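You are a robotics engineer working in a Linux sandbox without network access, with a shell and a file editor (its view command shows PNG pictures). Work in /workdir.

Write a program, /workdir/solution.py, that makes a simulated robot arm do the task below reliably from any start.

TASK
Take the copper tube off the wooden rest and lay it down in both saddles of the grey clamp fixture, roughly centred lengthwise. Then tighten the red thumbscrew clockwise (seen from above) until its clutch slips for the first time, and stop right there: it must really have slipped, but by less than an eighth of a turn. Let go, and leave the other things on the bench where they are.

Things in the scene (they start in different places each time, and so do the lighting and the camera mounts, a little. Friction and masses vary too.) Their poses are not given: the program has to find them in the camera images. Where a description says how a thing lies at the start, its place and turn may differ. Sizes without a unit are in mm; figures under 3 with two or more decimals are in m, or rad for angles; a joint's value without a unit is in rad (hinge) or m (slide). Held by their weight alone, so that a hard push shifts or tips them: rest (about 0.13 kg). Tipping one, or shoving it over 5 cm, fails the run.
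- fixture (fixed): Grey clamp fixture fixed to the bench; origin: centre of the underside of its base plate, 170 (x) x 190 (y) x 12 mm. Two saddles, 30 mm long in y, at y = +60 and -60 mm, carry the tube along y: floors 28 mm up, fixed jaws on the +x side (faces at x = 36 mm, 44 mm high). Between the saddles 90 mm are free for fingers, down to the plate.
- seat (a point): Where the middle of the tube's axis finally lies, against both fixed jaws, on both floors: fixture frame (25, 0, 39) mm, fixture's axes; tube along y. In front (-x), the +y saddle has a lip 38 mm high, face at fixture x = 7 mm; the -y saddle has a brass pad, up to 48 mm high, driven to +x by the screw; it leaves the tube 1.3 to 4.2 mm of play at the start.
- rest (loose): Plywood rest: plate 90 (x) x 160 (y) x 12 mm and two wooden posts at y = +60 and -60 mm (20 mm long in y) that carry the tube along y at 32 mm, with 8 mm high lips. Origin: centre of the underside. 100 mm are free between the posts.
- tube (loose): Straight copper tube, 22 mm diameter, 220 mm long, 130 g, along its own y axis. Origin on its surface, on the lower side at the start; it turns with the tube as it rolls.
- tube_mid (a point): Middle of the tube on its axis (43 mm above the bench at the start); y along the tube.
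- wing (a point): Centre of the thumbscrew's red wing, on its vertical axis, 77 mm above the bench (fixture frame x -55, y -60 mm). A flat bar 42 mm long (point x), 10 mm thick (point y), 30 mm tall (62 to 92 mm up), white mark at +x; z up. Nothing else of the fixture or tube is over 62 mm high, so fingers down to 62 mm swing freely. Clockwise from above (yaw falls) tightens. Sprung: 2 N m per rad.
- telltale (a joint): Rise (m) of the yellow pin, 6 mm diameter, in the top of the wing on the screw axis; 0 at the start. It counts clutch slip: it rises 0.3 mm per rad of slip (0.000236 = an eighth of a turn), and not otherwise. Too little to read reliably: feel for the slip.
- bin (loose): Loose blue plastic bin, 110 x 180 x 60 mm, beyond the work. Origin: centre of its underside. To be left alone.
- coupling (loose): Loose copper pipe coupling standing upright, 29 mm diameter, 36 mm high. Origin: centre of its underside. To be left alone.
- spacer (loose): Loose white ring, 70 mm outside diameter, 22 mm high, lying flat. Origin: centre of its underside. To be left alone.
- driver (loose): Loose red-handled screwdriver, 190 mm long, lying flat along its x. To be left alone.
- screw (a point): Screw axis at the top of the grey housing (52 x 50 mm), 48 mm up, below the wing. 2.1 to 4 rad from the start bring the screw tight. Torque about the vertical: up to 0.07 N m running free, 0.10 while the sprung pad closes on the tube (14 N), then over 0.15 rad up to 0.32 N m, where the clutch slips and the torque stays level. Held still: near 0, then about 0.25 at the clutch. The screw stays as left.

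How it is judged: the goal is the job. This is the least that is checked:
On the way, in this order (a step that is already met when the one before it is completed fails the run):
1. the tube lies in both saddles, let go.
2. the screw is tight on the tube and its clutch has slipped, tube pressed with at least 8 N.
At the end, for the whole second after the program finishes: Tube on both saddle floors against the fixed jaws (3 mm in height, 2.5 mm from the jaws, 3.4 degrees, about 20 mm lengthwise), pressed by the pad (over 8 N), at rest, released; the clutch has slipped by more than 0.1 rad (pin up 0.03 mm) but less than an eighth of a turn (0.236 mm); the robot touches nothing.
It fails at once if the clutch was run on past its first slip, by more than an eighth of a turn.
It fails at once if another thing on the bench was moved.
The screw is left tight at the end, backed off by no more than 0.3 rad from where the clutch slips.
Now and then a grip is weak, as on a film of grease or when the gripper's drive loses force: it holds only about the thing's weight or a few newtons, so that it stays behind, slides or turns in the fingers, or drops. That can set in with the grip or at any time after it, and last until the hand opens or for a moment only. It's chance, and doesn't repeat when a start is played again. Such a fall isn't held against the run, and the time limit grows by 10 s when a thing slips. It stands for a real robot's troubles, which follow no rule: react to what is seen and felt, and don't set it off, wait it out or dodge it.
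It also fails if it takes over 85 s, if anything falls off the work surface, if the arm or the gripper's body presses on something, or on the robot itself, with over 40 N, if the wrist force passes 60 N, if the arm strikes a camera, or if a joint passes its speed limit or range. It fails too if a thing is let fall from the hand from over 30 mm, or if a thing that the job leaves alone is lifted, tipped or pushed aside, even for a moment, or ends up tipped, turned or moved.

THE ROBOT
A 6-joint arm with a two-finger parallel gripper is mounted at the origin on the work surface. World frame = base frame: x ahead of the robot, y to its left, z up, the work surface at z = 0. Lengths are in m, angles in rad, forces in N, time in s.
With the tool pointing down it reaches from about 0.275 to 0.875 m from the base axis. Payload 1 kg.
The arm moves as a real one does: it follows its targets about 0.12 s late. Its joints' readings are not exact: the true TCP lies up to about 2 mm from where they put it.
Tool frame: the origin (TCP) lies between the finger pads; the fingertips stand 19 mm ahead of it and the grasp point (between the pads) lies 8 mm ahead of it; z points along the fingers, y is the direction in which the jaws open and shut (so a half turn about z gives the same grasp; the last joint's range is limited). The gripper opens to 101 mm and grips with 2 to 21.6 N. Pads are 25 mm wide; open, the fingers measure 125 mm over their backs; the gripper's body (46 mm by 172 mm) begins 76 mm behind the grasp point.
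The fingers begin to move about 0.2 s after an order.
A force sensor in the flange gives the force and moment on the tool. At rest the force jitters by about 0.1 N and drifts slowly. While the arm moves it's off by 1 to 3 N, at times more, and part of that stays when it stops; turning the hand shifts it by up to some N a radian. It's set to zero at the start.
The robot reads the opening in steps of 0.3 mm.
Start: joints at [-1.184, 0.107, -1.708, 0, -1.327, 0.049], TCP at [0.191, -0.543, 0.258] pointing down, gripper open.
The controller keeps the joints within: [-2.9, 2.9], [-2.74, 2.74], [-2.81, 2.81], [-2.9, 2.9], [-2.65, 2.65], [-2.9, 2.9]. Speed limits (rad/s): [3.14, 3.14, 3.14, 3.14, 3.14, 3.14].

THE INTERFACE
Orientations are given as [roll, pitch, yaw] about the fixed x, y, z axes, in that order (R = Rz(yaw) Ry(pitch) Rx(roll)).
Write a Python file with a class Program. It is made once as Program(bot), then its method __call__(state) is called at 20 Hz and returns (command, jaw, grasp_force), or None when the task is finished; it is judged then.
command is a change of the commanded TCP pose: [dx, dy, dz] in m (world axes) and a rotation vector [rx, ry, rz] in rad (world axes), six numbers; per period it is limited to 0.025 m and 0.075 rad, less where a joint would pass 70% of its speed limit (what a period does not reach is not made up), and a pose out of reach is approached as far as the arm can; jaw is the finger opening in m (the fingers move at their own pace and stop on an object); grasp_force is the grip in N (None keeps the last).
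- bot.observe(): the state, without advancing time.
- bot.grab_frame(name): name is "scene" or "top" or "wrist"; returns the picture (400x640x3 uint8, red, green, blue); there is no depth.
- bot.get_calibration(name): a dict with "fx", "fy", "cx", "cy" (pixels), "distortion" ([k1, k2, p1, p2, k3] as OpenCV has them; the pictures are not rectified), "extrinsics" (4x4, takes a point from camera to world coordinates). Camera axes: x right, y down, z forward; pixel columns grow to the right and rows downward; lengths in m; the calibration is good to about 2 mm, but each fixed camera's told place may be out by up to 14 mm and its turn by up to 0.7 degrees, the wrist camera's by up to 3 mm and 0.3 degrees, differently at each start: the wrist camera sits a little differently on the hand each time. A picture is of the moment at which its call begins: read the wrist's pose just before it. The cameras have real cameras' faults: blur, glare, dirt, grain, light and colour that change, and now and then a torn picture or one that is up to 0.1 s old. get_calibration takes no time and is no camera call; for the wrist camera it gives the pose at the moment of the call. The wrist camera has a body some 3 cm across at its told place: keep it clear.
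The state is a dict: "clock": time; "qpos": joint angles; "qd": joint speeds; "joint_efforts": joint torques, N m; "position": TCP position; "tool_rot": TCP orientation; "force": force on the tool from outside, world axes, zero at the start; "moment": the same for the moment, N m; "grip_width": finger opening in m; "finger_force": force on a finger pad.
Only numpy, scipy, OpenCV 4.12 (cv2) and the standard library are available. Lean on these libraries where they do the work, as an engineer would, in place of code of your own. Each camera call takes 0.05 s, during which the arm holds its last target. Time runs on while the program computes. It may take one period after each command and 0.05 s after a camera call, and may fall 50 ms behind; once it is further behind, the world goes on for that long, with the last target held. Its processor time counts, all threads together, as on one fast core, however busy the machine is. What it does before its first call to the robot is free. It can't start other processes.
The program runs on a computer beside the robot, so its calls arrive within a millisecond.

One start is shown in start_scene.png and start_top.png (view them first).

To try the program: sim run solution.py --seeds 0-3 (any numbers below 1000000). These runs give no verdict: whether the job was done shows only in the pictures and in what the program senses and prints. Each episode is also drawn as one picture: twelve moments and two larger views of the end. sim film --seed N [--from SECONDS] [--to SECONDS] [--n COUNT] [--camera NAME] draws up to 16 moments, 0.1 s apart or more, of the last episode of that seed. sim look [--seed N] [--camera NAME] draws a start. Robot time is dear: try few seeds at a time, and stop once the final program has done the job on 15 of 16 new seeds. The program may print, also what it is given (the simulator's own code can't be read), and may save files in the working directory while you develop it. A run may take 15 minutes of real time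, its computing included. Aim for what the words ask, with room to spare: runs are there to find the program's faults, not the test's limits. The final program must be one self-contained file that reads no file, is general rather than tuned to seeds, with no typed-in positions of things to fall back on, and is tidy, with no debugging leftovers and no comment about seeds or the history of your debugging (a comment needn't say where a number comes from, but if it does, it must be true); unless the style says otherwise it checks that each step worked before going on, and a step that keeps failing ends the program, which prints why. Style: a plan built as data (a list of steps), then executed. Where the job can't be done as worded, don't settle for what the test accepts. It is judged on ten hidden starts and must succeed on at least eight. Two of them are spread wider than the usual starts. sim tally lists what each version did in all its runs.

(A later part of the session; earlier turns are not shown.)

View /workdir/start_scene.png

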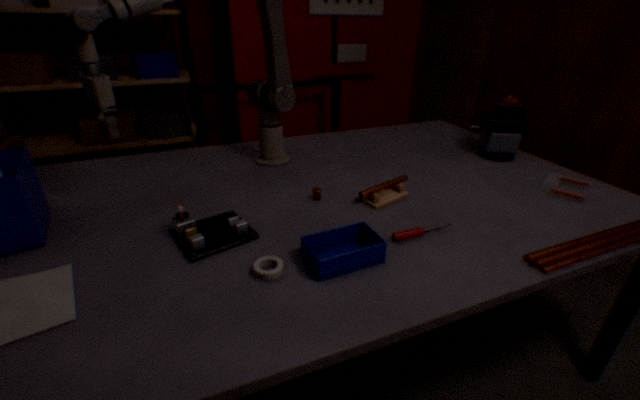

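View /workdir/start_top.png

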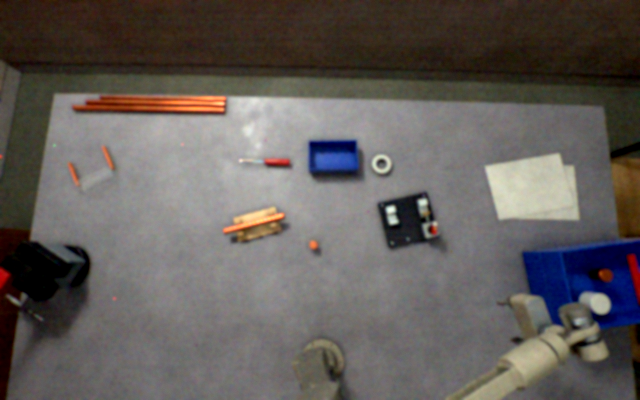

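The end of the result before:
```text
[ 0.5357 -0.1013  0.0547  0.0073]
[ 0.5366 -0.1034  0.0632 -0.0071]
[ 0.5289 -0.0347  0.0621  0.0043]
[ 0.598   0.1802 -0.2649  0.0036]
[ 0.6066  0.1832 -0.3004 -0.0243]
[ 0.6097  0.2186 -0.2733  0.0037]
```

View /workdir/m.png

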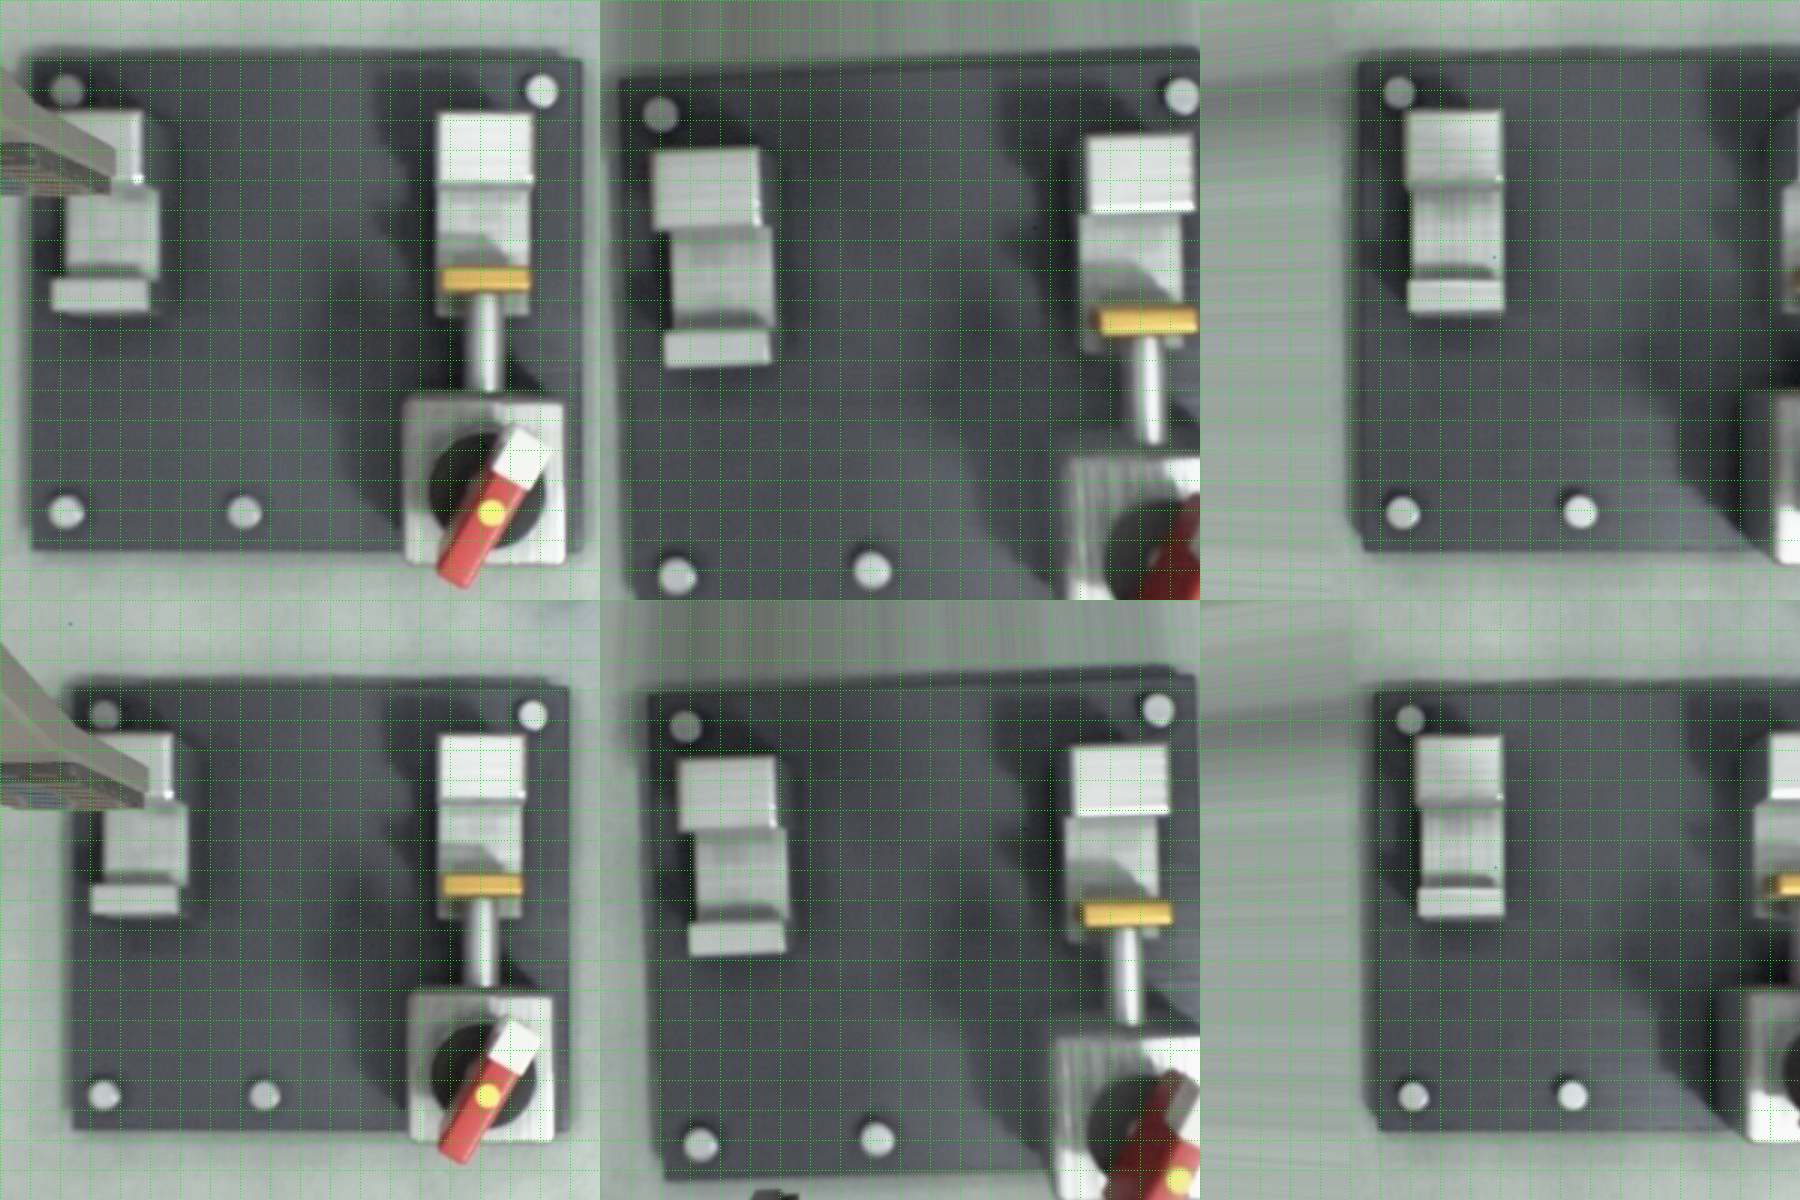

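```bash
cd /workdir; cat > part1.py <<'E'
"""Lay the copper tube in the clamp fixture and tighten the thumbscrew until its clutch slips.

The top camera says roughly where things are. The wrist camera then measures them, by fitting
their edges in several views. Contact is made under force guard, and the clutch is found by feel.
The job is the list PLAN at the end of this file; Program runs it step by step.
"""
from collections import deque, namedtuple
from dataclasses import dataclass

import cv2
import numpy as np
from scipy.ndimage import gaussian_filter1d
from scipy.optimize import least_squares
from scipy.spatial.transform import Rotation

cv2.setNumThreads(1)

# The robot (m, rad, N, s).
PERIOD = 0.05
REACH = (0.29, 0.86)
WRIST_RANGE = 2.84
GRASP_AHEAD = 0.008             # grasp point ahead of the TCP
TIP_AHEAD = 0.011               # fingertips ahead of the grasp point
JAW_OPEN = 0.101
FULL_GRIP = 21.6
VIEW_HEIGHT = 0.18              # TCP heights
SURVEY_HEIGHT = 0.36
CARRY_HEIGHT = 0.125

# The things. Fixture features are in the fixture's frame; a block is (x0, x1, y0, y1, top).
TUBE_RADIUS = 0.011
TUBE_HALF = 0.110
TUBE_ON_REST = 0.043
SEAT = np.array([0.025, 0.0, 0.039])
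SADDLE_Y = 0.060
PIN = np.array([-0.055, -0.060, 0.092])
WING_HALF = (0.021, 0.005)
WING_BOTTOM = 0.062
PLATE = (-0.085, 0.085, -0.095, 0.095, 0.012)
JAWS = [(0.036, 0.058, 0.045, 0.075, 0.044), (0.036, 0.058, -0.075, -0.045, 0.044)]
LIP = (-0.002, 0.007, 0.045, 0.075, 0.038)
FLOORS = [(-0.002, 0.036, 0.045, 0.075, 0.028), (-0.002, 0.036, -0.075, -0.045, 0.028)]
HOUSING = (-0.081, -0.029, -0.085, -0.035, 0.048)
BOLTS = [(0.072, 0.082), (0.072, -0.082), (-0.072, 0.082), (-0.072, 0.020)]
BOLT_RADIUS, BOLT_TOP = 0.0055, 0.016


class StepFailed(Exception):
    """A step's check did not hold; the message says why."""


def require(condition, reason):
    if not condition:
        raise StepFailed(reason)


# ---------------------------------------------------------------------------------- geometry

def wrap(angle, period=2 * np.pi):
    return (angle + period / 2) % period - period / 2


def turn_z(yaw):
    return Rotation.from_euler("z", yaw).as_matrix()


def azimuth(point):
    return np.arctan2(point[1], point[0])


def hand_rotation(yaw, pitch=0.0):
    """The tool pointing down, its x axis at this yaw and dipping by this pitch."""
    return Rotation.from_euler("xyz", [np.pi, pitch, yaw])


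def hand_yaw(yaw, point, wrist):
    """Of the half-turn twins of a yaw, the one that puts the last joint nearest to `wrist`."""
    ideal = azimuth(point) - wrist
    return ideal + wrap(yaw - ideal, np.pi)


@dataclass
class Fixture:
    origin: np.ndarray
    yaw: float

    def to_world(self, points):
        return np.asarray(points) @ turn_z(self.yaw).T + self.origin

    def to_local(self, points):
        return (np.asarray(points) - self.origin) @ turn_z(self.yaw)


@dataclass
class Tube:
    middle: np.ndarray
    yaw: float                  # heading of the axis
    pitch: float = 0.0          # its dip along that heading

    @property
    def axis(self):
        return hand_rotation(self.yaw, self.pitch).apply([1.0, 0.0, 0.0])


# ------------------------------------------------------------------------------------ vision

class Shot:
    """A picture with its calibration. `hand` marks a wrist picture, which has fingers in it."""

    def __init__(self, image, calibration, hand=False):
        self.image = image.astype(np.float32)
        self.focal = np.array([calibration["fx"], calibration["fy"]])
        self.centre = np.array([calibration["cx"], calibration["cy"]])
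        self.distortion = np.asarray(calibration["distortion"], float)
        self.told_pose = np.array(calibration["extrinsics"], float)
        self.hand = hand
        self.correct(np.zeros(6))

    def correct(self, mount):
        """Apply a mounting error (shift and rotation vector, in camera axes) to the told pose."""
        told = self.told_pose[:3, :3]
        self.eye = self.told_pose[:3, 3] + told @ mount[:3]
        self.axes = told @ Rotation.from_rotvec(mount[3:]).as_matrix()

    def project(self, points):
        """World points to pixels (cv2.projectPoints is too slow for whole maps)."""
        local = (points - self.eye) @ self.axes
        depth = np.maximum(local[..., 2], 1e-3)
        x, y = local[..., 0] / depth, local[..., 1] / depth
        k1, k2, p1, p2, k3 = self.distortion
        r2 = np.minimum(x * x + y * y, 1.5)
        radial = 1 + r2 * (k1 + r2 * (k2 + r2 * k3))
        u = x * radial + 2 * p1 * x * y + p2 * (r2 + 2 * x * x)
        v = y * radial + 2 * p2 * x * y + p1 * (r2 + 2 * y * y)
        return np.stack([u, v], -1) * self.focal + self.centre

    def sees(self, pixels):
        """Which pixels are inside the picture and clear of the open fingers."""
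        u, v = pixels[..., 0], pixels[..., 1]
        height, width = self.image.shape[:2]
        inside = (u > 3) & (u < width - 4) & (v > 3) & (v < height - 4)
        return inside & ~(self.hand & (v > 232) & ((u < 278) | (u > 490)))

    def brightness(self):
        return np.log(self.image.max(2) + 15)

    def colour_ratios(self):
        """log(red / green) and log(green / blue), relative to the picture's prevailing grey."""
        log = np.log(cv2.GaussianBlur(self.image, (0, 0), 0.8) + 8)
        ratios = log[..., :2] - log[..., 1:]
        ratios -= np.median(ratios[::4, ::4], axis=(0, 1))
        return ratios[..., 0], ratios[..., 1]

    def copper(self):
        """High on copper; low on wood, on red plastic and on grey."""
        red, yellow = self.colour_ratios()
        return np.clip(np.minimum(red, 2.5 * yellow), 0, 0.6)


def sample(channel, pixels):
    pixels = pixels.astype(np.float32)
    return cv2.remap(channel, pixels, None, cv2.INTER_LINEAR, borderMode=cv2.BORDER_REPLICATE)


def draw_template(half_x, half_y, blocks, step):
    """A plan view, x down the rows: zero, with each (block, value) painted over it in turn."""
    x = np.arange(-round(half_x / step), round(half_x / step) + 1)[:, None] * step
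    y = np.arange(-round(half_y / step), round(half_y / step) + 1)[None, :] * step
    template = np.zeros((x.size, y.size))
    for (x0, x1, y0, y1, *_), value in blocks:
        cover = (np.clip(np.minimum(x - x0, x1 - x) / step + 0.5, 0, 1)
                 * np.clip(np.minimum(y - y0, y1 - y) / step + 0.5, 0, 1))
        template += cover * (value - template)
    return template.astype(np.float32)


def correlate(plan, template, noise=0.03):
    """Normalised correlation; contrast no greater than the noise scores little."""
    unit = (template - template.mean()) / (template.std() * template.size)
    size = template.shape[::-1]
    variance = cv2.blur(plan * plan, size) - cv2.blur(plan, size) ** 2
    return cv2.filter2D(plan, -1, unit) / np.sqrt(np.maximum(variance, 0) + noise ** 2)


def search(shot, channel, templates, step, yaws, centre, radius):
    """Best (score, point, yaw) of the templates, within reach, on the level plane of `centre`."""
    count = int(radius / step)
    ticks = np.arange(-count, count + 1) * step
    offsets = np.stack(np.meshgrid(ticks, ticks, [0.0], indexing="ij"), -1)[:, :, 0]
    pixels = shot.project(centre + offsets)
    seen = shot.sees(pixels)
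    plan = sample(cv2.GaussianBlur(channel, (0, 0), 1.0 if shot.hand else 0.5), pixels)
    plan[~seen] = np.median(channel[::4, ::4])
    reach = np.linalg.norm((centre + offsets)[..., :2], axis=-1)
    allowed = (seen & (reach > REACH[0] - 0.04) & (reach < REACH[1])).astype(np.uint8)
    best = (-1.0, centre, 0.0)
    for yaw in yaws:
        warp = cv2.getRotationMatrix2D((count, count), -np.degrees(yaw), 1.0)
        turned = cv2.warpAffine(plan, warp, plan.shape, borderMode=cv2.BORDER_REPLICATE)
        score = sum(correlate(turned, template) for template in templates) / len(templates)
        mask = cv2.warpAffine(allowed, warp, plan.shape, flags=cv2.INTER_NEAREST)
        _, top, _, (column, row) = cv2.minMaxLoc(score, mask)
        if top > best[0]:
            best = (top, centre + turn_z(yaw) @ offsets[row, column], yaw)
    return best


def spot_fixture(shot, centre, radius):
    """Score and rough pose of the fixture: bright blocks on a dark plate."""
    step = 0.006 if radius > 0.3 else 0.003
    blocks = [(PLATE, -1.0), (HOUSING, 0.2)] + [(block, 0.5) for block in FLOORS + JAWS]
    templates = [draw_template(0.110, 0.120, blocks, step), draw_template(0.078, 0.088, blocks, step)]
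    score, point, yaw = search(shot, shot.brightness(), templates, step,
                               np.radians(np.arange(-180, 180, 6)), np.r_[centre[:2], 0.028], radius)
    return score, Fixture(np.r_[point[:2], 0.0], yaw)


def spot_tube(shot, centre, radius):
    """Score and rough pose of the tube: a copper-coloured bar of the right length."""
    step = 0.005 if radius > 0.3 else 0.003
    bar = (-TUBE_HALF, TUBE_HALF, -TUBE_RADIUS, TUBE_RADIUS)
    templates = [draw_template(TUBE_HALF + 0.03, 0.035, [(bar, 1.0)], step)]
    score, point, yaw = search(shot, shot.copper(), templates, step,
                               np.radians(np.arange(0, 180, 3)), centre, radius)
    return score, Tube(point, yaw)


def find_edges(shot, channel, points, normals, span, contrast):
    """Search `span` pixels along each outward normal for the steepest fall of the channel.

    Returns the pixels found, the normals in the picture, which points are in view,
    and which of those show an edge.
    """
    pixels = shot.project(points)
    outward = shot.project(points + 1e-3 * normals) - pixels
    outward /= np.linalg.norm(outward, axis=1, keepdims=True) + 1e-9
    ticks = np.arange(-span - 3, span + 3.1, 0.25)
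    profile = sample(channel, pixels[:, None] + outward[:, None] * ticks[:, None])
    fall = -4 * gaussian_filter1d(profile, 4, axis=1, order=1)[:, 12:-12]
    found = pixels + outward * ticks[12:-12][fall.argmax(1), None]
    in_view = shot.sees(pixels) & shot.sees(found)
    return found, outward, in_view, in_view & (fall.max(1) > contrast)


def fit_edges(shots, channels, outline, start, spread, spans, contrast):
    """Fit parameters so that outline(parameters, shot), points and normals, lies on edges.

    `spread` is how far each parameter may be from `start`. Returns the parameters and, for each
    shot, the share of the outline in view that lies on an edge.
    """
    def misses(parameters, edges):
        return [((shot.project(outline(parameters, shot)[0]) - found) * outward).sum(1)[good]
                for shot, (found, outward, _, good) in zip(shots, edges)]

    def residuals(scaled, edges):
        return np.concatenate(misses(start + scaled * spread, edges) + [scaled])

    scaled = np.zeros(len(start))
    for span in spans:
        edges = [find_edges(shot, channel, *outline(start + scaled * spread, shot), span, contrast)
                 for shot, channel in zip(shots, channels)]
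        scaled = least_squares(residuals, scaled, args=(edges,), loss="cauchy",
                               f_scale=span / 4, max_nfev=8).x
    parameters = start + scaled * spread
    return parameters, [np.sum(np.abs(miss) < 1.5) / max(edge[2].sum(), 20)
                        for miss, edge in zip(misses(parameters, edges), edges)]


def fixture_outline(eye):
    """Bright edges in the fixture's frame: bolt heads, and block edges that face away from `eye`."""
    points, normals = [], []
    for bolt in BOLTS:
        for angle in np.linspace(0, 2 * np.pi, 16, endpoint=False):
            normals.append([np.cos(angle), np.sin(angle), 0.0])
            points.append(np.r_[bolt, BOLT_TOP] + BOLT_RADIUS * np.array(normals[-1]))
    for block, sides in [(JAWS[0], (1, 2, 3)), (JAWS[1], (1, 2, 3)), (LIP, (0, 2, 3)), (HOUSING, (1, 3))]:
        for side in sides:
            across, along = side // 2, 1 - side // 2
            normal = np.eye(3)[across] * (1 if side % 2 else -1)
            for place in np.arange(block[2 * along] + 0.003, block[2 * along + 1] - 0.002, 0.003):
                point = np.array([0.0, 0.0, block[4]])
                point[across], point[along] = block[side], place
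                if normal @ (eye - point) < 0.005:
                    points.append(point)
                    normals.append(normal)
    return np.array(points), np.array(normals)


def fit_fixture(shots, guess):
    """The fixture's pose and the wrist camera's mounting error, from views at several hand yaws."""
    models = {shot: fixture_outline(guess.to_local(shot.eye)) for shot in shots}

    def outline(parameters, shot):
        fixture = Fixture(np.r_[parameters[:2], 0.0], parameters[2])
        points, normals = models[shot]
        normals = normals @ turn_z(fixture.yaw).T
        shot.correct(parameters[4:])
        return fixture.to_world(points) + parameters[3] * normals, normals

    start = np.r_[guess.origin[:2], guess.yaw, np.zeros(7)]       # x, y, yaw, blooming, mount
    spread = np.r_[0.02, 0.02, 0.2, 0.0003, [0.002] * 3, [0.002] * 3]
    result, shares = fit_edges(shots, [shot.brightness() for shot in shots], outline,
                               start, spread, (12, 8, 5, 3, 3), 0.03)
    return Fixture(np.r_[result[:2], 0.0], result[2]), result[4:], shares


def tube_outline(tube, eye, radius, stations, ends=True):
    """The tube's silhouette seen from `eye`: both flanks at the stations, and its end rims."""
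    axis = tube.axis
    sight = eye - tube.middle
    up = sight - (sight @ axis) * axis
    distance = np.linalg.norm(up)
    up /= distance
    side = np.cross(axis, up)
    points, normals = [], []
    for sign in (-1, 1):
        lean = radius / distance
        normal = lean * up + sign * np.sqrt(1 - lean ** 2) * side
        points.append(tube.middle + np.outer(stations, axis) + radius * normal)
        normals.append(np.tile(normal, (len(stations), 1)))
        if ends:
            angles = np.linspace(-0.8, 0.8, 12)
            facing = 1 if sign * (sight @ axis) < TUBE_HALF else -1
            rim = TUBE_RADIUS * (facing * np.outer(np.cos(angles), up) + np.outer(np.sin(angles), side))
            points.append(tube.middle + sign * (TUBE_HALF + radius - TUBE_RADIUS) * axis + rim)
            normals.append(np.tile(sign * axis, (len(angles), 1)))
    return np.vstack(points), np.vstack(normals)


def fit_tube(shots, guess):
    """The tube's pose in space, wherever and however it lies."""
    stations = np.linspace(-0.104, 0.104, 40)

    def outline(parameters, shot):
        return tube_outline(Tube(parameters[:3], *parameters[3:5]), shot.eye, parameters[5], stations)

    start = np.r_[guess.middle, guess.yaw, guess.pitch, TUBE_RADIUS]
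    spread = np.array([0.02, 0.02, 0.015, 0.2, 0.1, 0.0005])
    result, shares = fit_edges(shots, [shot.copper() for shot in shots], outline,
                               start, spread, (20, 12, 6, 3), 0.02)
    return Tube(result[:3], *result[3:5]), shares


def fit_wing(shot, pin):
    """Score and yaw of the wing: the turn at which its silhouette best covers the red pixels."""
    corner = np.round(shot.project(pin)).astype(int) - 90
    window = corner + np.stack(np.meshgrid(np.arange(180), np.arange(180)), -1)
    ray = np.linspace(pin, [pin[0], pin[1], WING_BOTTOM], 2)
    ring = np.array([[np.cos(a), np.sin(a), 0] for a in np.linspace(0, 2 * np.pi, 16)]) * 0.026

    def silhouette(points):
        hull = cv2.convexHull(np.round((shot.project(points) - corner) * 16).astype(np.int32))
        return cv2.fillConvexPoly(np.zeros((180, 180), np.uint8), hull, 1, shift=4).astype(bool)

    def box(x0, x1, depth, yaw):
        corners = [[x, y, z] for x in (x0, x1) for y in (-WING_HALF[1], WING_HALF[1]) for z in (0, -depth)]
        return silhouette(pin + np.array(corners) @ turn_z(yaw).T)

    redness, yellowness = shot.colour_ratios()
    zone = silhouette((ray[:, None] + ring).reshape(-1, 3)) & shot.sees(window)
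    red = sample(np.clip(redness - np.maximum(yellowness, 0), 0, 0.5), window)[zone]
    require(red.size > 200 and red.std() > 0.02, "the red wing is not in view")
    yaws = np.radians(np.arange(0, 360, 2))
    scores = [np.corrcoef(red, (box(-WING_HALF[0], WING_HALF[0], PIN[2] - WING_BOTTOM, yaw)
                                & ~box(0.010, WING_HALF[0], 0.006, yaw))[zone])[0, 1] for yaw in yaws]
    return np.nanmax(scores), yaws[np.nanargmax(scores)]
E
cat > t1.py <<'E'
from part1 import *
import part1,pickle,glob,time
np.set_printoptions(precision=4,suppress=True,linewidth=200)
for f in sorted(glob.glob('d/p0*')):
    d=pickle.load(open(f,'rb'));c,im=d['top'];s=Shot(np.median(im,0),c)
    t=time.process_time();a=spot_fixture(s,np.array([.4,0,0]),.75);b=spot_tube(s,np.array([.4,0,.043]),.75)
    print(round(a[0],2),a[1].origin,round(a[1].yaw,2),'|',round(b[0],2),b[1].middle,round(b[1].yaw,2),round(time.process_time()-t,2))
rows=[]
def draw(s,P):
    im=cv2.resize(s.image.astype(np.uint8),None,fx=2,fy=2)
    for p in s.project(P): cv2.circle(im,tuple(np.round(p*2+.5).astype(int)),1,(0,255,0),-1)
    return im[:640,300:1050]
for f in sorted(glob.glob('d/p1*')):
    d=pickle.load(open(f,'rb'));S=[Shot(np.median(v[2],0),v[1],True) for v in d['views']]
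    t=time.process_time()
    sc,g=spot_fixture(S[1],np.array(d['f'][1:3]),.22);t1=time.process_time()-t
    g,_,sh0=fit_fixture(S[1:2],g)
    fx,m,sh=fit_fixture(S[:3],g)
    print('fix',round(sc,2),g,fx,m*1000,np.array(sh0+sh),t1,time.process_time()-t)
    for s in S:s.correct(m)
    t=time.process_time();print([np.round(fit_wing(s,fx.to_world(PIN)),3) for s in S[:3]],time.process_time()-t)
    t=time.process_time();sc,tb=spot_tube(S[4],np.r_[d['t'][1:3],.03],.25);t1,s1=fit_tube(S[4:],tb);t2,s2=fit_tube(S[3:],t1)
    print('tube',round(sc,2),t1,s1,t2,s2,time.process_time()-t)
    rows.append(np.hstack([draw(s,np.vstack([fx.to_world(fixture_outline(fx.to_local(s.eye))[0]),fx.to_world(PIN)])) for s in S[:2]]+[draw(S[4],tube_outline(t2,S[4].eye,.011,np.linspace(-.1,.1,40))[0])]))
cv2.imwrite('m.png',np.vstack(rows[:3])[...,::-1])
E
OMP_NUM_THREADS=1 OPENBLAS_NUM_THREADS=1 python3 t1.py
```

View /workdir/m.png

```text
0.8 [ 0.5319 -0.1148  0.    ] 0.31 | 0.86 [0.6327 0.2522 0.043 ] 1.15 5.28
0.58 [0.6062 0.2199 0.    ] -0.21 | 0.83 [ 0.475 -0.085  0.043] 1.57 5.28
0.77 [ 0.5379 -0.1062  0.    ] 0.1 | 0.84 [0.547  0.1342 0.043 ] 0.94 5.3
0.73 [0.5583 0.1378 0.    ] -0.31 | 0.84 [ 0.5353 -0.2469  0.043 ] 1.73 5.36
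0.77 [0.6624 0.1957 0.    ] -0.21 | 0.67 [ 0.473  -0.1786  0.043 ] 1.41 5.35
0.84 [ 0.4738 -0.2732  0.    ] -0.1 | 0.74 [0.602  0.0991 0.043 ] 1.1 5.34
0.8 [0.5168 0.1928 0.    ] -0.1 | 0.77 [ 0.5207 -0.2188  0.043 ] 1.73 5.32
0.78 [ 0.3982 -0.2472  0.    ] -0.1 | 0.7 [0.5416 0.2179 0.043 ] 1.52 5.33
0.84 [0.574  0.3069 0.    ] 0.21 | 0.59 [ 0.5015 -0.3242  0.043 ] 1.05 5.33
0.82 [0.5059 0.094  0.    ] -0.21 | 0.88 [ 0.4686 -0.1172  0.043 ] 1.99 5.34
0.82 [ 0.5541 -0.0899  0.    ] 0.21 | 0.8 [0.4755 0.1522 0.043 ] 1.94 5.32
0.8 [0.5786 0.1767 0.    ] -0.21 | 0.54 [ 0.4955 -0.211   0.043 ] 0.99 5.31
fix 0.58 Fixture(origin=array([ 0.5361, -0.0959,  0.    ]), yaw=np.float64(0.06792206489880781)) Fixture(origin=array([ 0.5367, -0.0977,  0.    ]), yaw=np.float64(0.06957137153980468)) [ 0.1342  1.5076 -3.6218  5.7212  3.9049  0.1343] [0.7416 0.6633 0.7079 0.7524] 1.1091115790000003 1.4746835099999913
[array([0.77 , 5.306]), array([0.848, 5.271]), array([0.929, 2.269])] 0.20956107000000657
tube 0.84 Tube(middle=array([0.5478, 0.1425, 0.0487]), yaw=np.float64(0.9843619475250697), pitch=np.float64(0.03848244955518089)) [np.float64(0.9326923076923077)] Tube(middle=array([0.5467, 0.1421, 0.0462]), yaw=np.float64(0.9789802703691255), pitch=np.float64(0.014924744772015164)) [np.float64(0.9772727272727273), np.float64(0.8653846153846154)] 0.8570103129999893
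fix 0.51 Fixture(origin=array([0.5893, 0.2162, 0.    ]), yaw=np.float64(-0.22419502912909606)) Fixture(origin=array([0.5962, 0.2138, 0.    ]), yaw=np.float64(-0.22722352791488987)) [ 0.4442  3.0916 -5.3708 15.6929 -0.5512 -0.2329] [0.7865 0.8416 0.6761 0.7611] 1.1124100870000007 1.481880464999989
numpy/lib/_function_base_impl.py:3065: RuntimeWarning: invalid value encountered in divide
  c /= stddev[:, None]
numpy/lib/_function_base_impl.py:3066: RuntimeWarning: invalid value encountered in divide
  c /= stddev[None, :]
Traceback (most recent call last):
  File "/workdir/t1.py", line 21, in <module>
    t=time.process_time();print([np.round(fit_wing(s,fx.to_world(PIN)),3) for s in S[:3]],time.process_time()-t)
                                          ~~~~~~~~^^^^^^^^^^^^^^^^^^^^
  File "/workdir/part1.py", line 362, in fit_wing
    require(red.size > 200 and red.std() > 0.02, "the red wing is not in view")
    ~~~~~~~^^^^^^^^^^^^^^^^^^^^^^^^^^^^^^^^^^^^^^^^^^^^^^^^^^^^^^^^^^^^^^^^^^^^
  File "/workdir/part1.py", line 54, in require
    raise StepFailed(reason)
part1.StepFailed: the red wing is not in view
```

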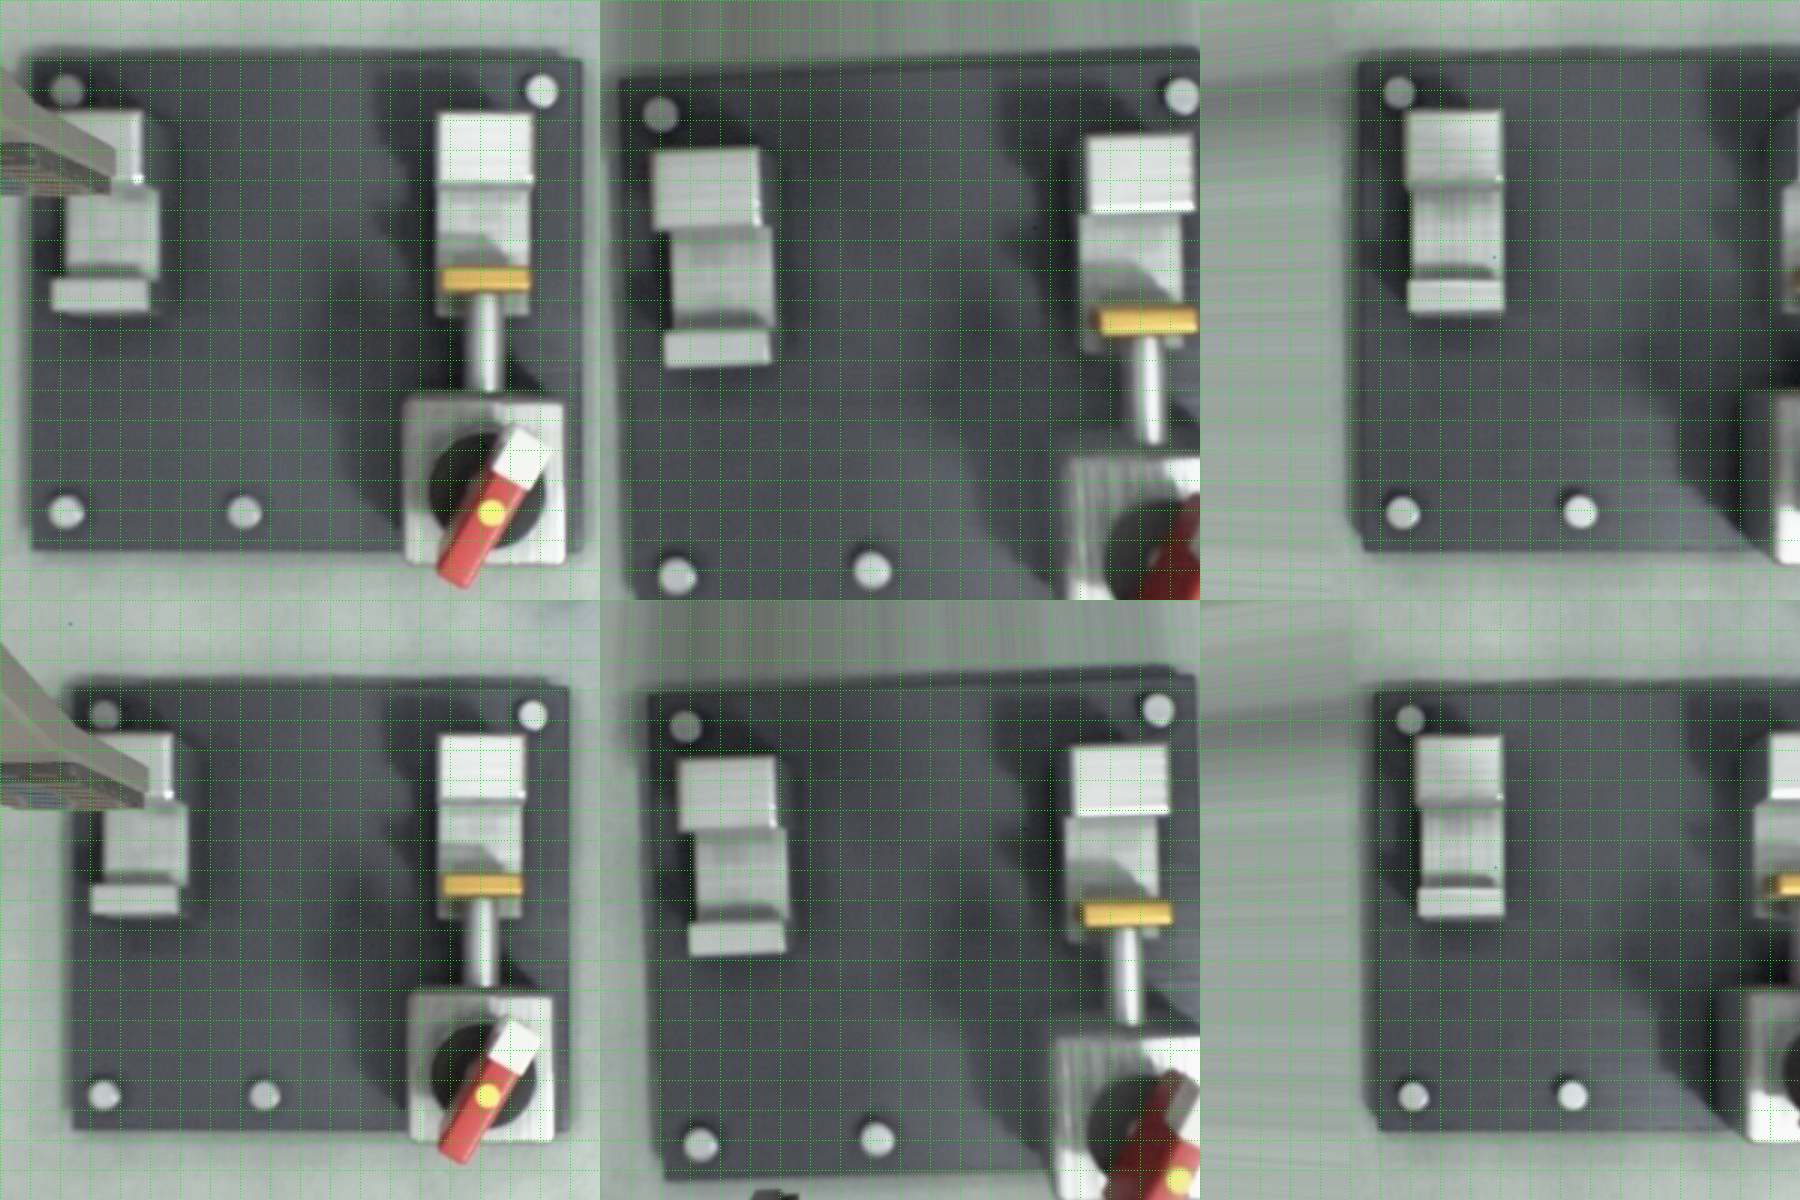

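```bash
cd /workdir; python3 - <<'E'
s=open('part1.py').read()
s=s.replace('''    variance = cv2.blur(plan * plan, size) - cv2.blur(plan, size) ** 2
    return cv2.filter2D(plan, -1, unit) / np.sqrt(np.maximum(variance, 0) + noise ** 2)''','''    variance = cv2.blur(plan * plan, size) - cv2.blur(plan, size) ** 2
    rows, columns = template.shape[0] // 2, template.shape[1] // 2
    padded = cv2.copyMakeBorder(plan, rows, rows, columns, columns, cv2.BORDER_REFLECT_101)
    return cv2.matchTemplate(padded, unit, cv2.TM_CCORR) / np.sqrt(np.maximum(variance, 0) + noise ** 2)''')
s=s.replace('''    for bolt in BOLTS:
        for angle in np.linspace(0, 2 * np.pi, 16, endpoint=False):
            normals.append([np.cos(angle), np.sin(angle), 0.0])
            points.append(np.r_[bolt, BOLT_TOP] + BOLT_RADIUS * np.array(normals[-1]))''','''    for centre, radius in [(PIN, PIN_RADIUS)] + [(bolt, BOLT_RADIUS) for bolt in BOLTS]:
        for angle in np.linspace(0, 2 * np.pi, 16, endpoint=False):
            normals.append(np.array([np.cos(angle), np.sin(angle), 0.0]))
            points.append(centre + radius * normals[-1])''')
s=s.replace('''BOLTS = [(0.072, 0.082), (0.072, -0.082), (-0.072, 0.082), (-0.072, 0.020)]
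BOLT_RADIUS, BOLT_TOP = 0.0055, 0.016''','''BOLTS = [(0.073, 0.083, 0.016), (0.073, -0.083, 0.016), (-0.073, 0.083, 0.016), (-0.073, 0.020, 0.016)]
BOLT_RADIUS = 0.0055''').replace("WING_HALF =","PIN_RADIUS = 0.003\nWING_HALF =")
s=s.replace("[shot.brightness() for shot in shots], outline","[shot.green() for shot in shots], outline")
s=s.replace('''    def colour_ratios''','''    def green(self):
        """High on metal and on the yellow pin; low on the plate and on the red wing."""
        return np.sqrt(self.image[..., 1] / 255)

    def colour_ratios''').replace("(12, 8, 5, 3, 3), 0.03)","(12, 8, 5, 3, 3), 0.01)")
open('part1.py','w').write(s)
E
cat > t2.py <<'E'
from part1 import *
import part1 as p,pickle,glob,time
np.set_printoptions(precision=2,suppress=True,linewidth=200)
E=[]
for f in sorted(glob.glob('d/p1*')):
    d=pickle.load(open(f,'rb'));S=[Shot(np.median(v[2],0),v[1],True) for v in d['views'][:3]]
    t=time.process_time();sc,g=spot_fixture(S[1],np.array(d['f'][1:3]),.22);print(time.process_time()-t)
    g,_,_=fit_fixture(S[1:2],g);fx,m,sh=fit_fixture(S,g);print(m*1e3,np.array(sh))
    for s in S:s.correct(m)
    E.append((S,fx,m))
# joint bundle
data=[]
for e,(S,fx,m) in enumerate(E):
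    for s in S:
        P,N=fixture_outline(fx.to_local(s.eye));q,n,_,ok=find_edges(s,s.green(),fx.to_world(P),N@turn_z(fx.yaw).T,3,.01);data.append((e,s,P,N,q,n,ok))
def res(x):
    x=x*1e-3;g=x[:16];r=[]
    for e,s,P,N,q,n,ok in data:
        y=x[16+10*e:26+10*e];fx=E[e][1];F=Fixture(fx.origin+[y[0],y[1],0],fx.yaw+y[2]);s.correct(y[4:]);P=P+y[3]*N
        P[:16]+=N[:16]*g[12]
        for b in range(4): P[16+16*b:32+16*b]+=[g[2*b],g[2*b+1],g[8]]+N[16:32]*g[9]
        k=np.arange(len(P))>=80
        P[k&(N[:,0]>.9)&(P[:,0]>.03),0]+=g[10];P[k&(N[:,0]<-.9),0]+=g[11]
        r.append(((s.project(F.to_world(P))-q)*n).sum(1)[ok])
    for e in range(len(E)): r.append(x[20+10*e:26+10*e]/.002*.5)
    return np.concatenate(r+[g*10])
o=least_squares(res,np.zeros(16+10*len(E)),loss='cauchy',f_scale=.7)
print(o.x[:16]);print(o.x[16:].reshape(-1,10),np.median(abs(o.fun)))
E
export OMP_NUM_THREADS=1 OPENBLAS_NUM_THREADS=1; python3 t2.py
```

```text
0.13008054900000005
[-7.67  0.   -1.77  0.05 31.73  0.05] [0.6  0.57 0.59]
0.13038725899999992
[-8.53 -1.81 -2.76 -0.18 31.3  -0.01] [0.71 0.59 0.58]
0.12898182599999997
[-7.97  2.68 -8.26 14.05 23.52  0.01] [0.77 0.62 0.78]
0.12923781499999976
[-4.15  1.72 -7.    7.51 18.64  0.03] [0.71 0.64 0.78]
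[-0.41 -2.53 -0.51  2.43  3.02 -2.53  2.98  0.2   0.25 -0.19  0.26 -0.61  0.2   0.   -0.   -0.  ]
[[-0.06  0.04 -6.8  -0.04 -1.73 -0.78  0.86 -0.67 10.67  0.5 ]
 [ 0.16  0.04 -9.03 -0.17 -1.84 -2.9  -0.71 -2.14  7.39  0.05]
 [-1.37  0.45 -3.36  0.04 -2.33 -0.86 -2.8   4.94  5.37  0.23]
 [-1.01 -0.08 -2.76  0.02 -0.08 -1.05 -0.98  0.91  5.04  0.15]] 0.2615914929173411
```

```bash
cd /workdir; sed -i 's/^BOLTS = .*/BOLTS = [(0.072, 0.080, 0.016), (0.072, -0.080, 0.016), (-0.070, 0.080, 0.016), (-0.070, 0.020, 0.016)]/' part1.py; export OMP_NUM_THREADS=1 OPENBLAS_NUM_THREADS=1; python3 t2.py; sed -i 's/for s in S\[:3\]\],time/for s in S[:2]],time/' t1.py; python3 t1.py 2>&1 | sed 's/np.float64//g'
```

View /workdir/m.png

```text
0.13638640299999993
[ 1.01 -0.69  1.28 -0.02  0.68  0.04] [0.77 0.9  0.93]
0.13077820400000006
[ 1.2  -2.66 -0.47 -0.96 -3.58 -0.23] [0.94 1.   1.  ]
0.12900138100000014
[ 1.22 -2.73 -1.38 -0.66 -6.03 -0.07] [0.93 0.89 1.  ]
0.12969219099999973
[ 1.74 -2.    0.46 -1.82 -0.97 -0.23] [0.96 0.98 0.91]
[ 0.71 -0.22  0.75 -0.27  0.92 -0.16  0.83 -0.13  0.02 -0.09  0.61 -0.5   0.39 -0.    0.    0.  ]
[[-0.63  0.06  0.48 -0.13  0.78 -0.44  1.26  0.84  1.52  0.05]
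 [-0.5   0.22  0.59 -0.19  0.75 -2.59 -0.49 -0.72 -2.14 -0.48]
 [-0.63  0.28  0.63 -0.06  0.93 -2.24 -1.24  0.98 -4.94  0.01]
 [-0.59 -0.05  0.41 -0.06  2.33 -1.64  0.63 -0.7  -2.73 -0.71]] 0.20047855470265502
0.8 [ 0.5319 -0.1148  0.    ] 0.31 | 0.86 [0.6327 0.2522 0.043 ] 1.15 0.46
0.58 [0.6062 0.2199 0.    ] -0.21 | 0.83 [ 0.475 -0.085  0.043] 1.57 0.45
0.77 [ 0.5379 -0.1062  0.    ] 0.1 | 0.84 [0.547  0.1342 0.043 ] 0.94 0.47
0.73 [0.5583 0.1378 0.    ] -0.31 | 0.84 [ 0.5353 -0.2469  0.043 ] 1.73 0.46
0.77 [0.6624 0.1957 0.    ] -0.21 | 0.67 [ 0.473  -0.1786  0.043 ] 1.41 0.46
0.84 [ 0.4738 -0.2732  0.    ] -0.1 | 0.74 [0.602  0.0991 0.043 ] 1.1 0.46
0.8 [0.5168 0.1928 0.    ] -0.1 | 0.77 [ 0.5207 -0.2188  0.043 ] 1.73 0.47
0.78 [ 0.3982 -0.2472  0.    ] -0.1 | 0.7 [0.5416 0.2179 0.043 ] 1.52 0.47
0.84 [0.574  0.3069 0.    ] 0.21 | 0.59 [ 0.5015 -0.3242  0.043 ] 1.05 0.47
0.82 [0.5059 0.094  0.    ] -0.21 | 0.88 [ 0.4686 -0.1172  0.043 ] 1.99 0.47
0.82 [ 0.5541 -0.0899  0.    ] 0.21 | 0.8 [0.4755 0.1522 0.043 ] 1.94 0.49
0.8 [0.5786 0.1767 0.    ] -0.21 | 0.54 [ 0.4955 -0.211   0.043 ] 0.99 0.49
fix 0.58 Fixture(origin=array([ 0.5353, -0.0966,  0.    ]), yaw=(0.0670744841025635)) Fixture(origin=array([ 0.5358, -0.0979,  0.    ]), yaw=(0.06743902687194216)) [ 1.0128 -0.6893  1.281  -0.017   0.6787  0.0357] [0.9429 0.7719 0.9048 0.9333] 0.12352430299999995 0.3549684900000001
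[array([0.883, 5.271]), array([0.891, 5.236])] 0.13141909000000052
tube 0.85 Tube(middle=array([0.5473, 0.1429, 0.0436]), yaw=(0.984156269548632), pitch=(0.03712401409450333)) [(0.9326923076923077)] Tube(middle=array([0.5464, 0.1418, 0.0432]), yaw=(0.9774275305237904), pitch=(0.004803413680214294)) [(0.9772727272727273), (0.9230769230769231)] 0.29447159699999936
fix 0.51 Fixture(origin=array([0.5893, 0.2158, 0.    ]), yaw=(-0.22734366700208114)) Fixture(origin=array([0.5954, 0.214 , 0.    ]), yaw=(-0.22996664279914913)) [ 1.1953 -2.6568 -0.4686 -0.961  -3.5791 -0.2313] [1.     0.9402 1.     1.    ] 0.12777851900000048 0.40864056800000004
[array([0.88 , 4.817]), array([0.862, 4.782])] 0.13108360300000044
tube 0.45 Tube(middle=array([ 0.4554, -0.0491,  0.0383]), yaw=(1.6073736957818499), pitch=(0.5313985114020174)) [(0.40384615384615385)] Tube(middle=array([ 0.466 , -0.0458,  0.0743]), yaw=(1.6674622389719171), pitch=(0.7085633180092431)) [(0.5), (0.34615384615384615)] 0.36911965300000027
fix 0.65 Fixture(origin=array([0.5933, 0.1794, 0.    ]), yaw=(-0.2683026895235119)) Fixture(origin=array([0.5959, 0.1768, 0.    ]), yaw=(-0.2673328829594421)) [ 1.2176 -2.7279 -1.3773 -0.665  -6.0267 -0.0657] [0.9153 0.932  0.8898 1.    ] 0.13254123900000003 0.3955301260000006
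[array([0.822, 5.55 ]), array([0.846, 5.515])] 0.1333294330000001
tube 0.8 Tube(middle=array([ 0.4924, -0.2238,  0.0414]), yaw=(0.9299842252512852), pitch=(-0.011831170635118274)) [(0.8461538461538461)] Tube(middle=array([ 0.4924, -0.2242,  0.0422]), yaw=(0.9306470175066323), pitch=(-0.01299208751690172)) [(0.7608695652173914), (0.8269230769230769)] 0.3085821640000006
fix 0.69 Fixture(origin=array([0.5668, 0.3193, 0.    ]), yaw=(0.1858762792512158)) Fixture(origin=array([0.5694, 0.3157, 0.    ]), yaw=(0.18780723495810644)) [ 1.7381 -1.9966  0.4574 -1.8232 -0.9658 -0.2336] [0.9898 0.9643 0.9796 0.9143] 0.12749248599999952 0.3869149259999993
[array([0.818, 6.144]), array([0.819, 6.144])] 0.13340523699999984
tube 0.85 Tube(middle=array([ 0.4915, -0.2996,  0.0411]), yaw=(1.1850468938273409), pitch=(-0.004160114896112013)) [(0.8846153846153846)] Tube(middle=array([ 0.4915, -0.2997,  0.0414]), yaw=(1.1856298612591338), pitch=(-0.0032397258966407193)) [(0.8333333333333334), (0.875)] 0.3216896309999999
```

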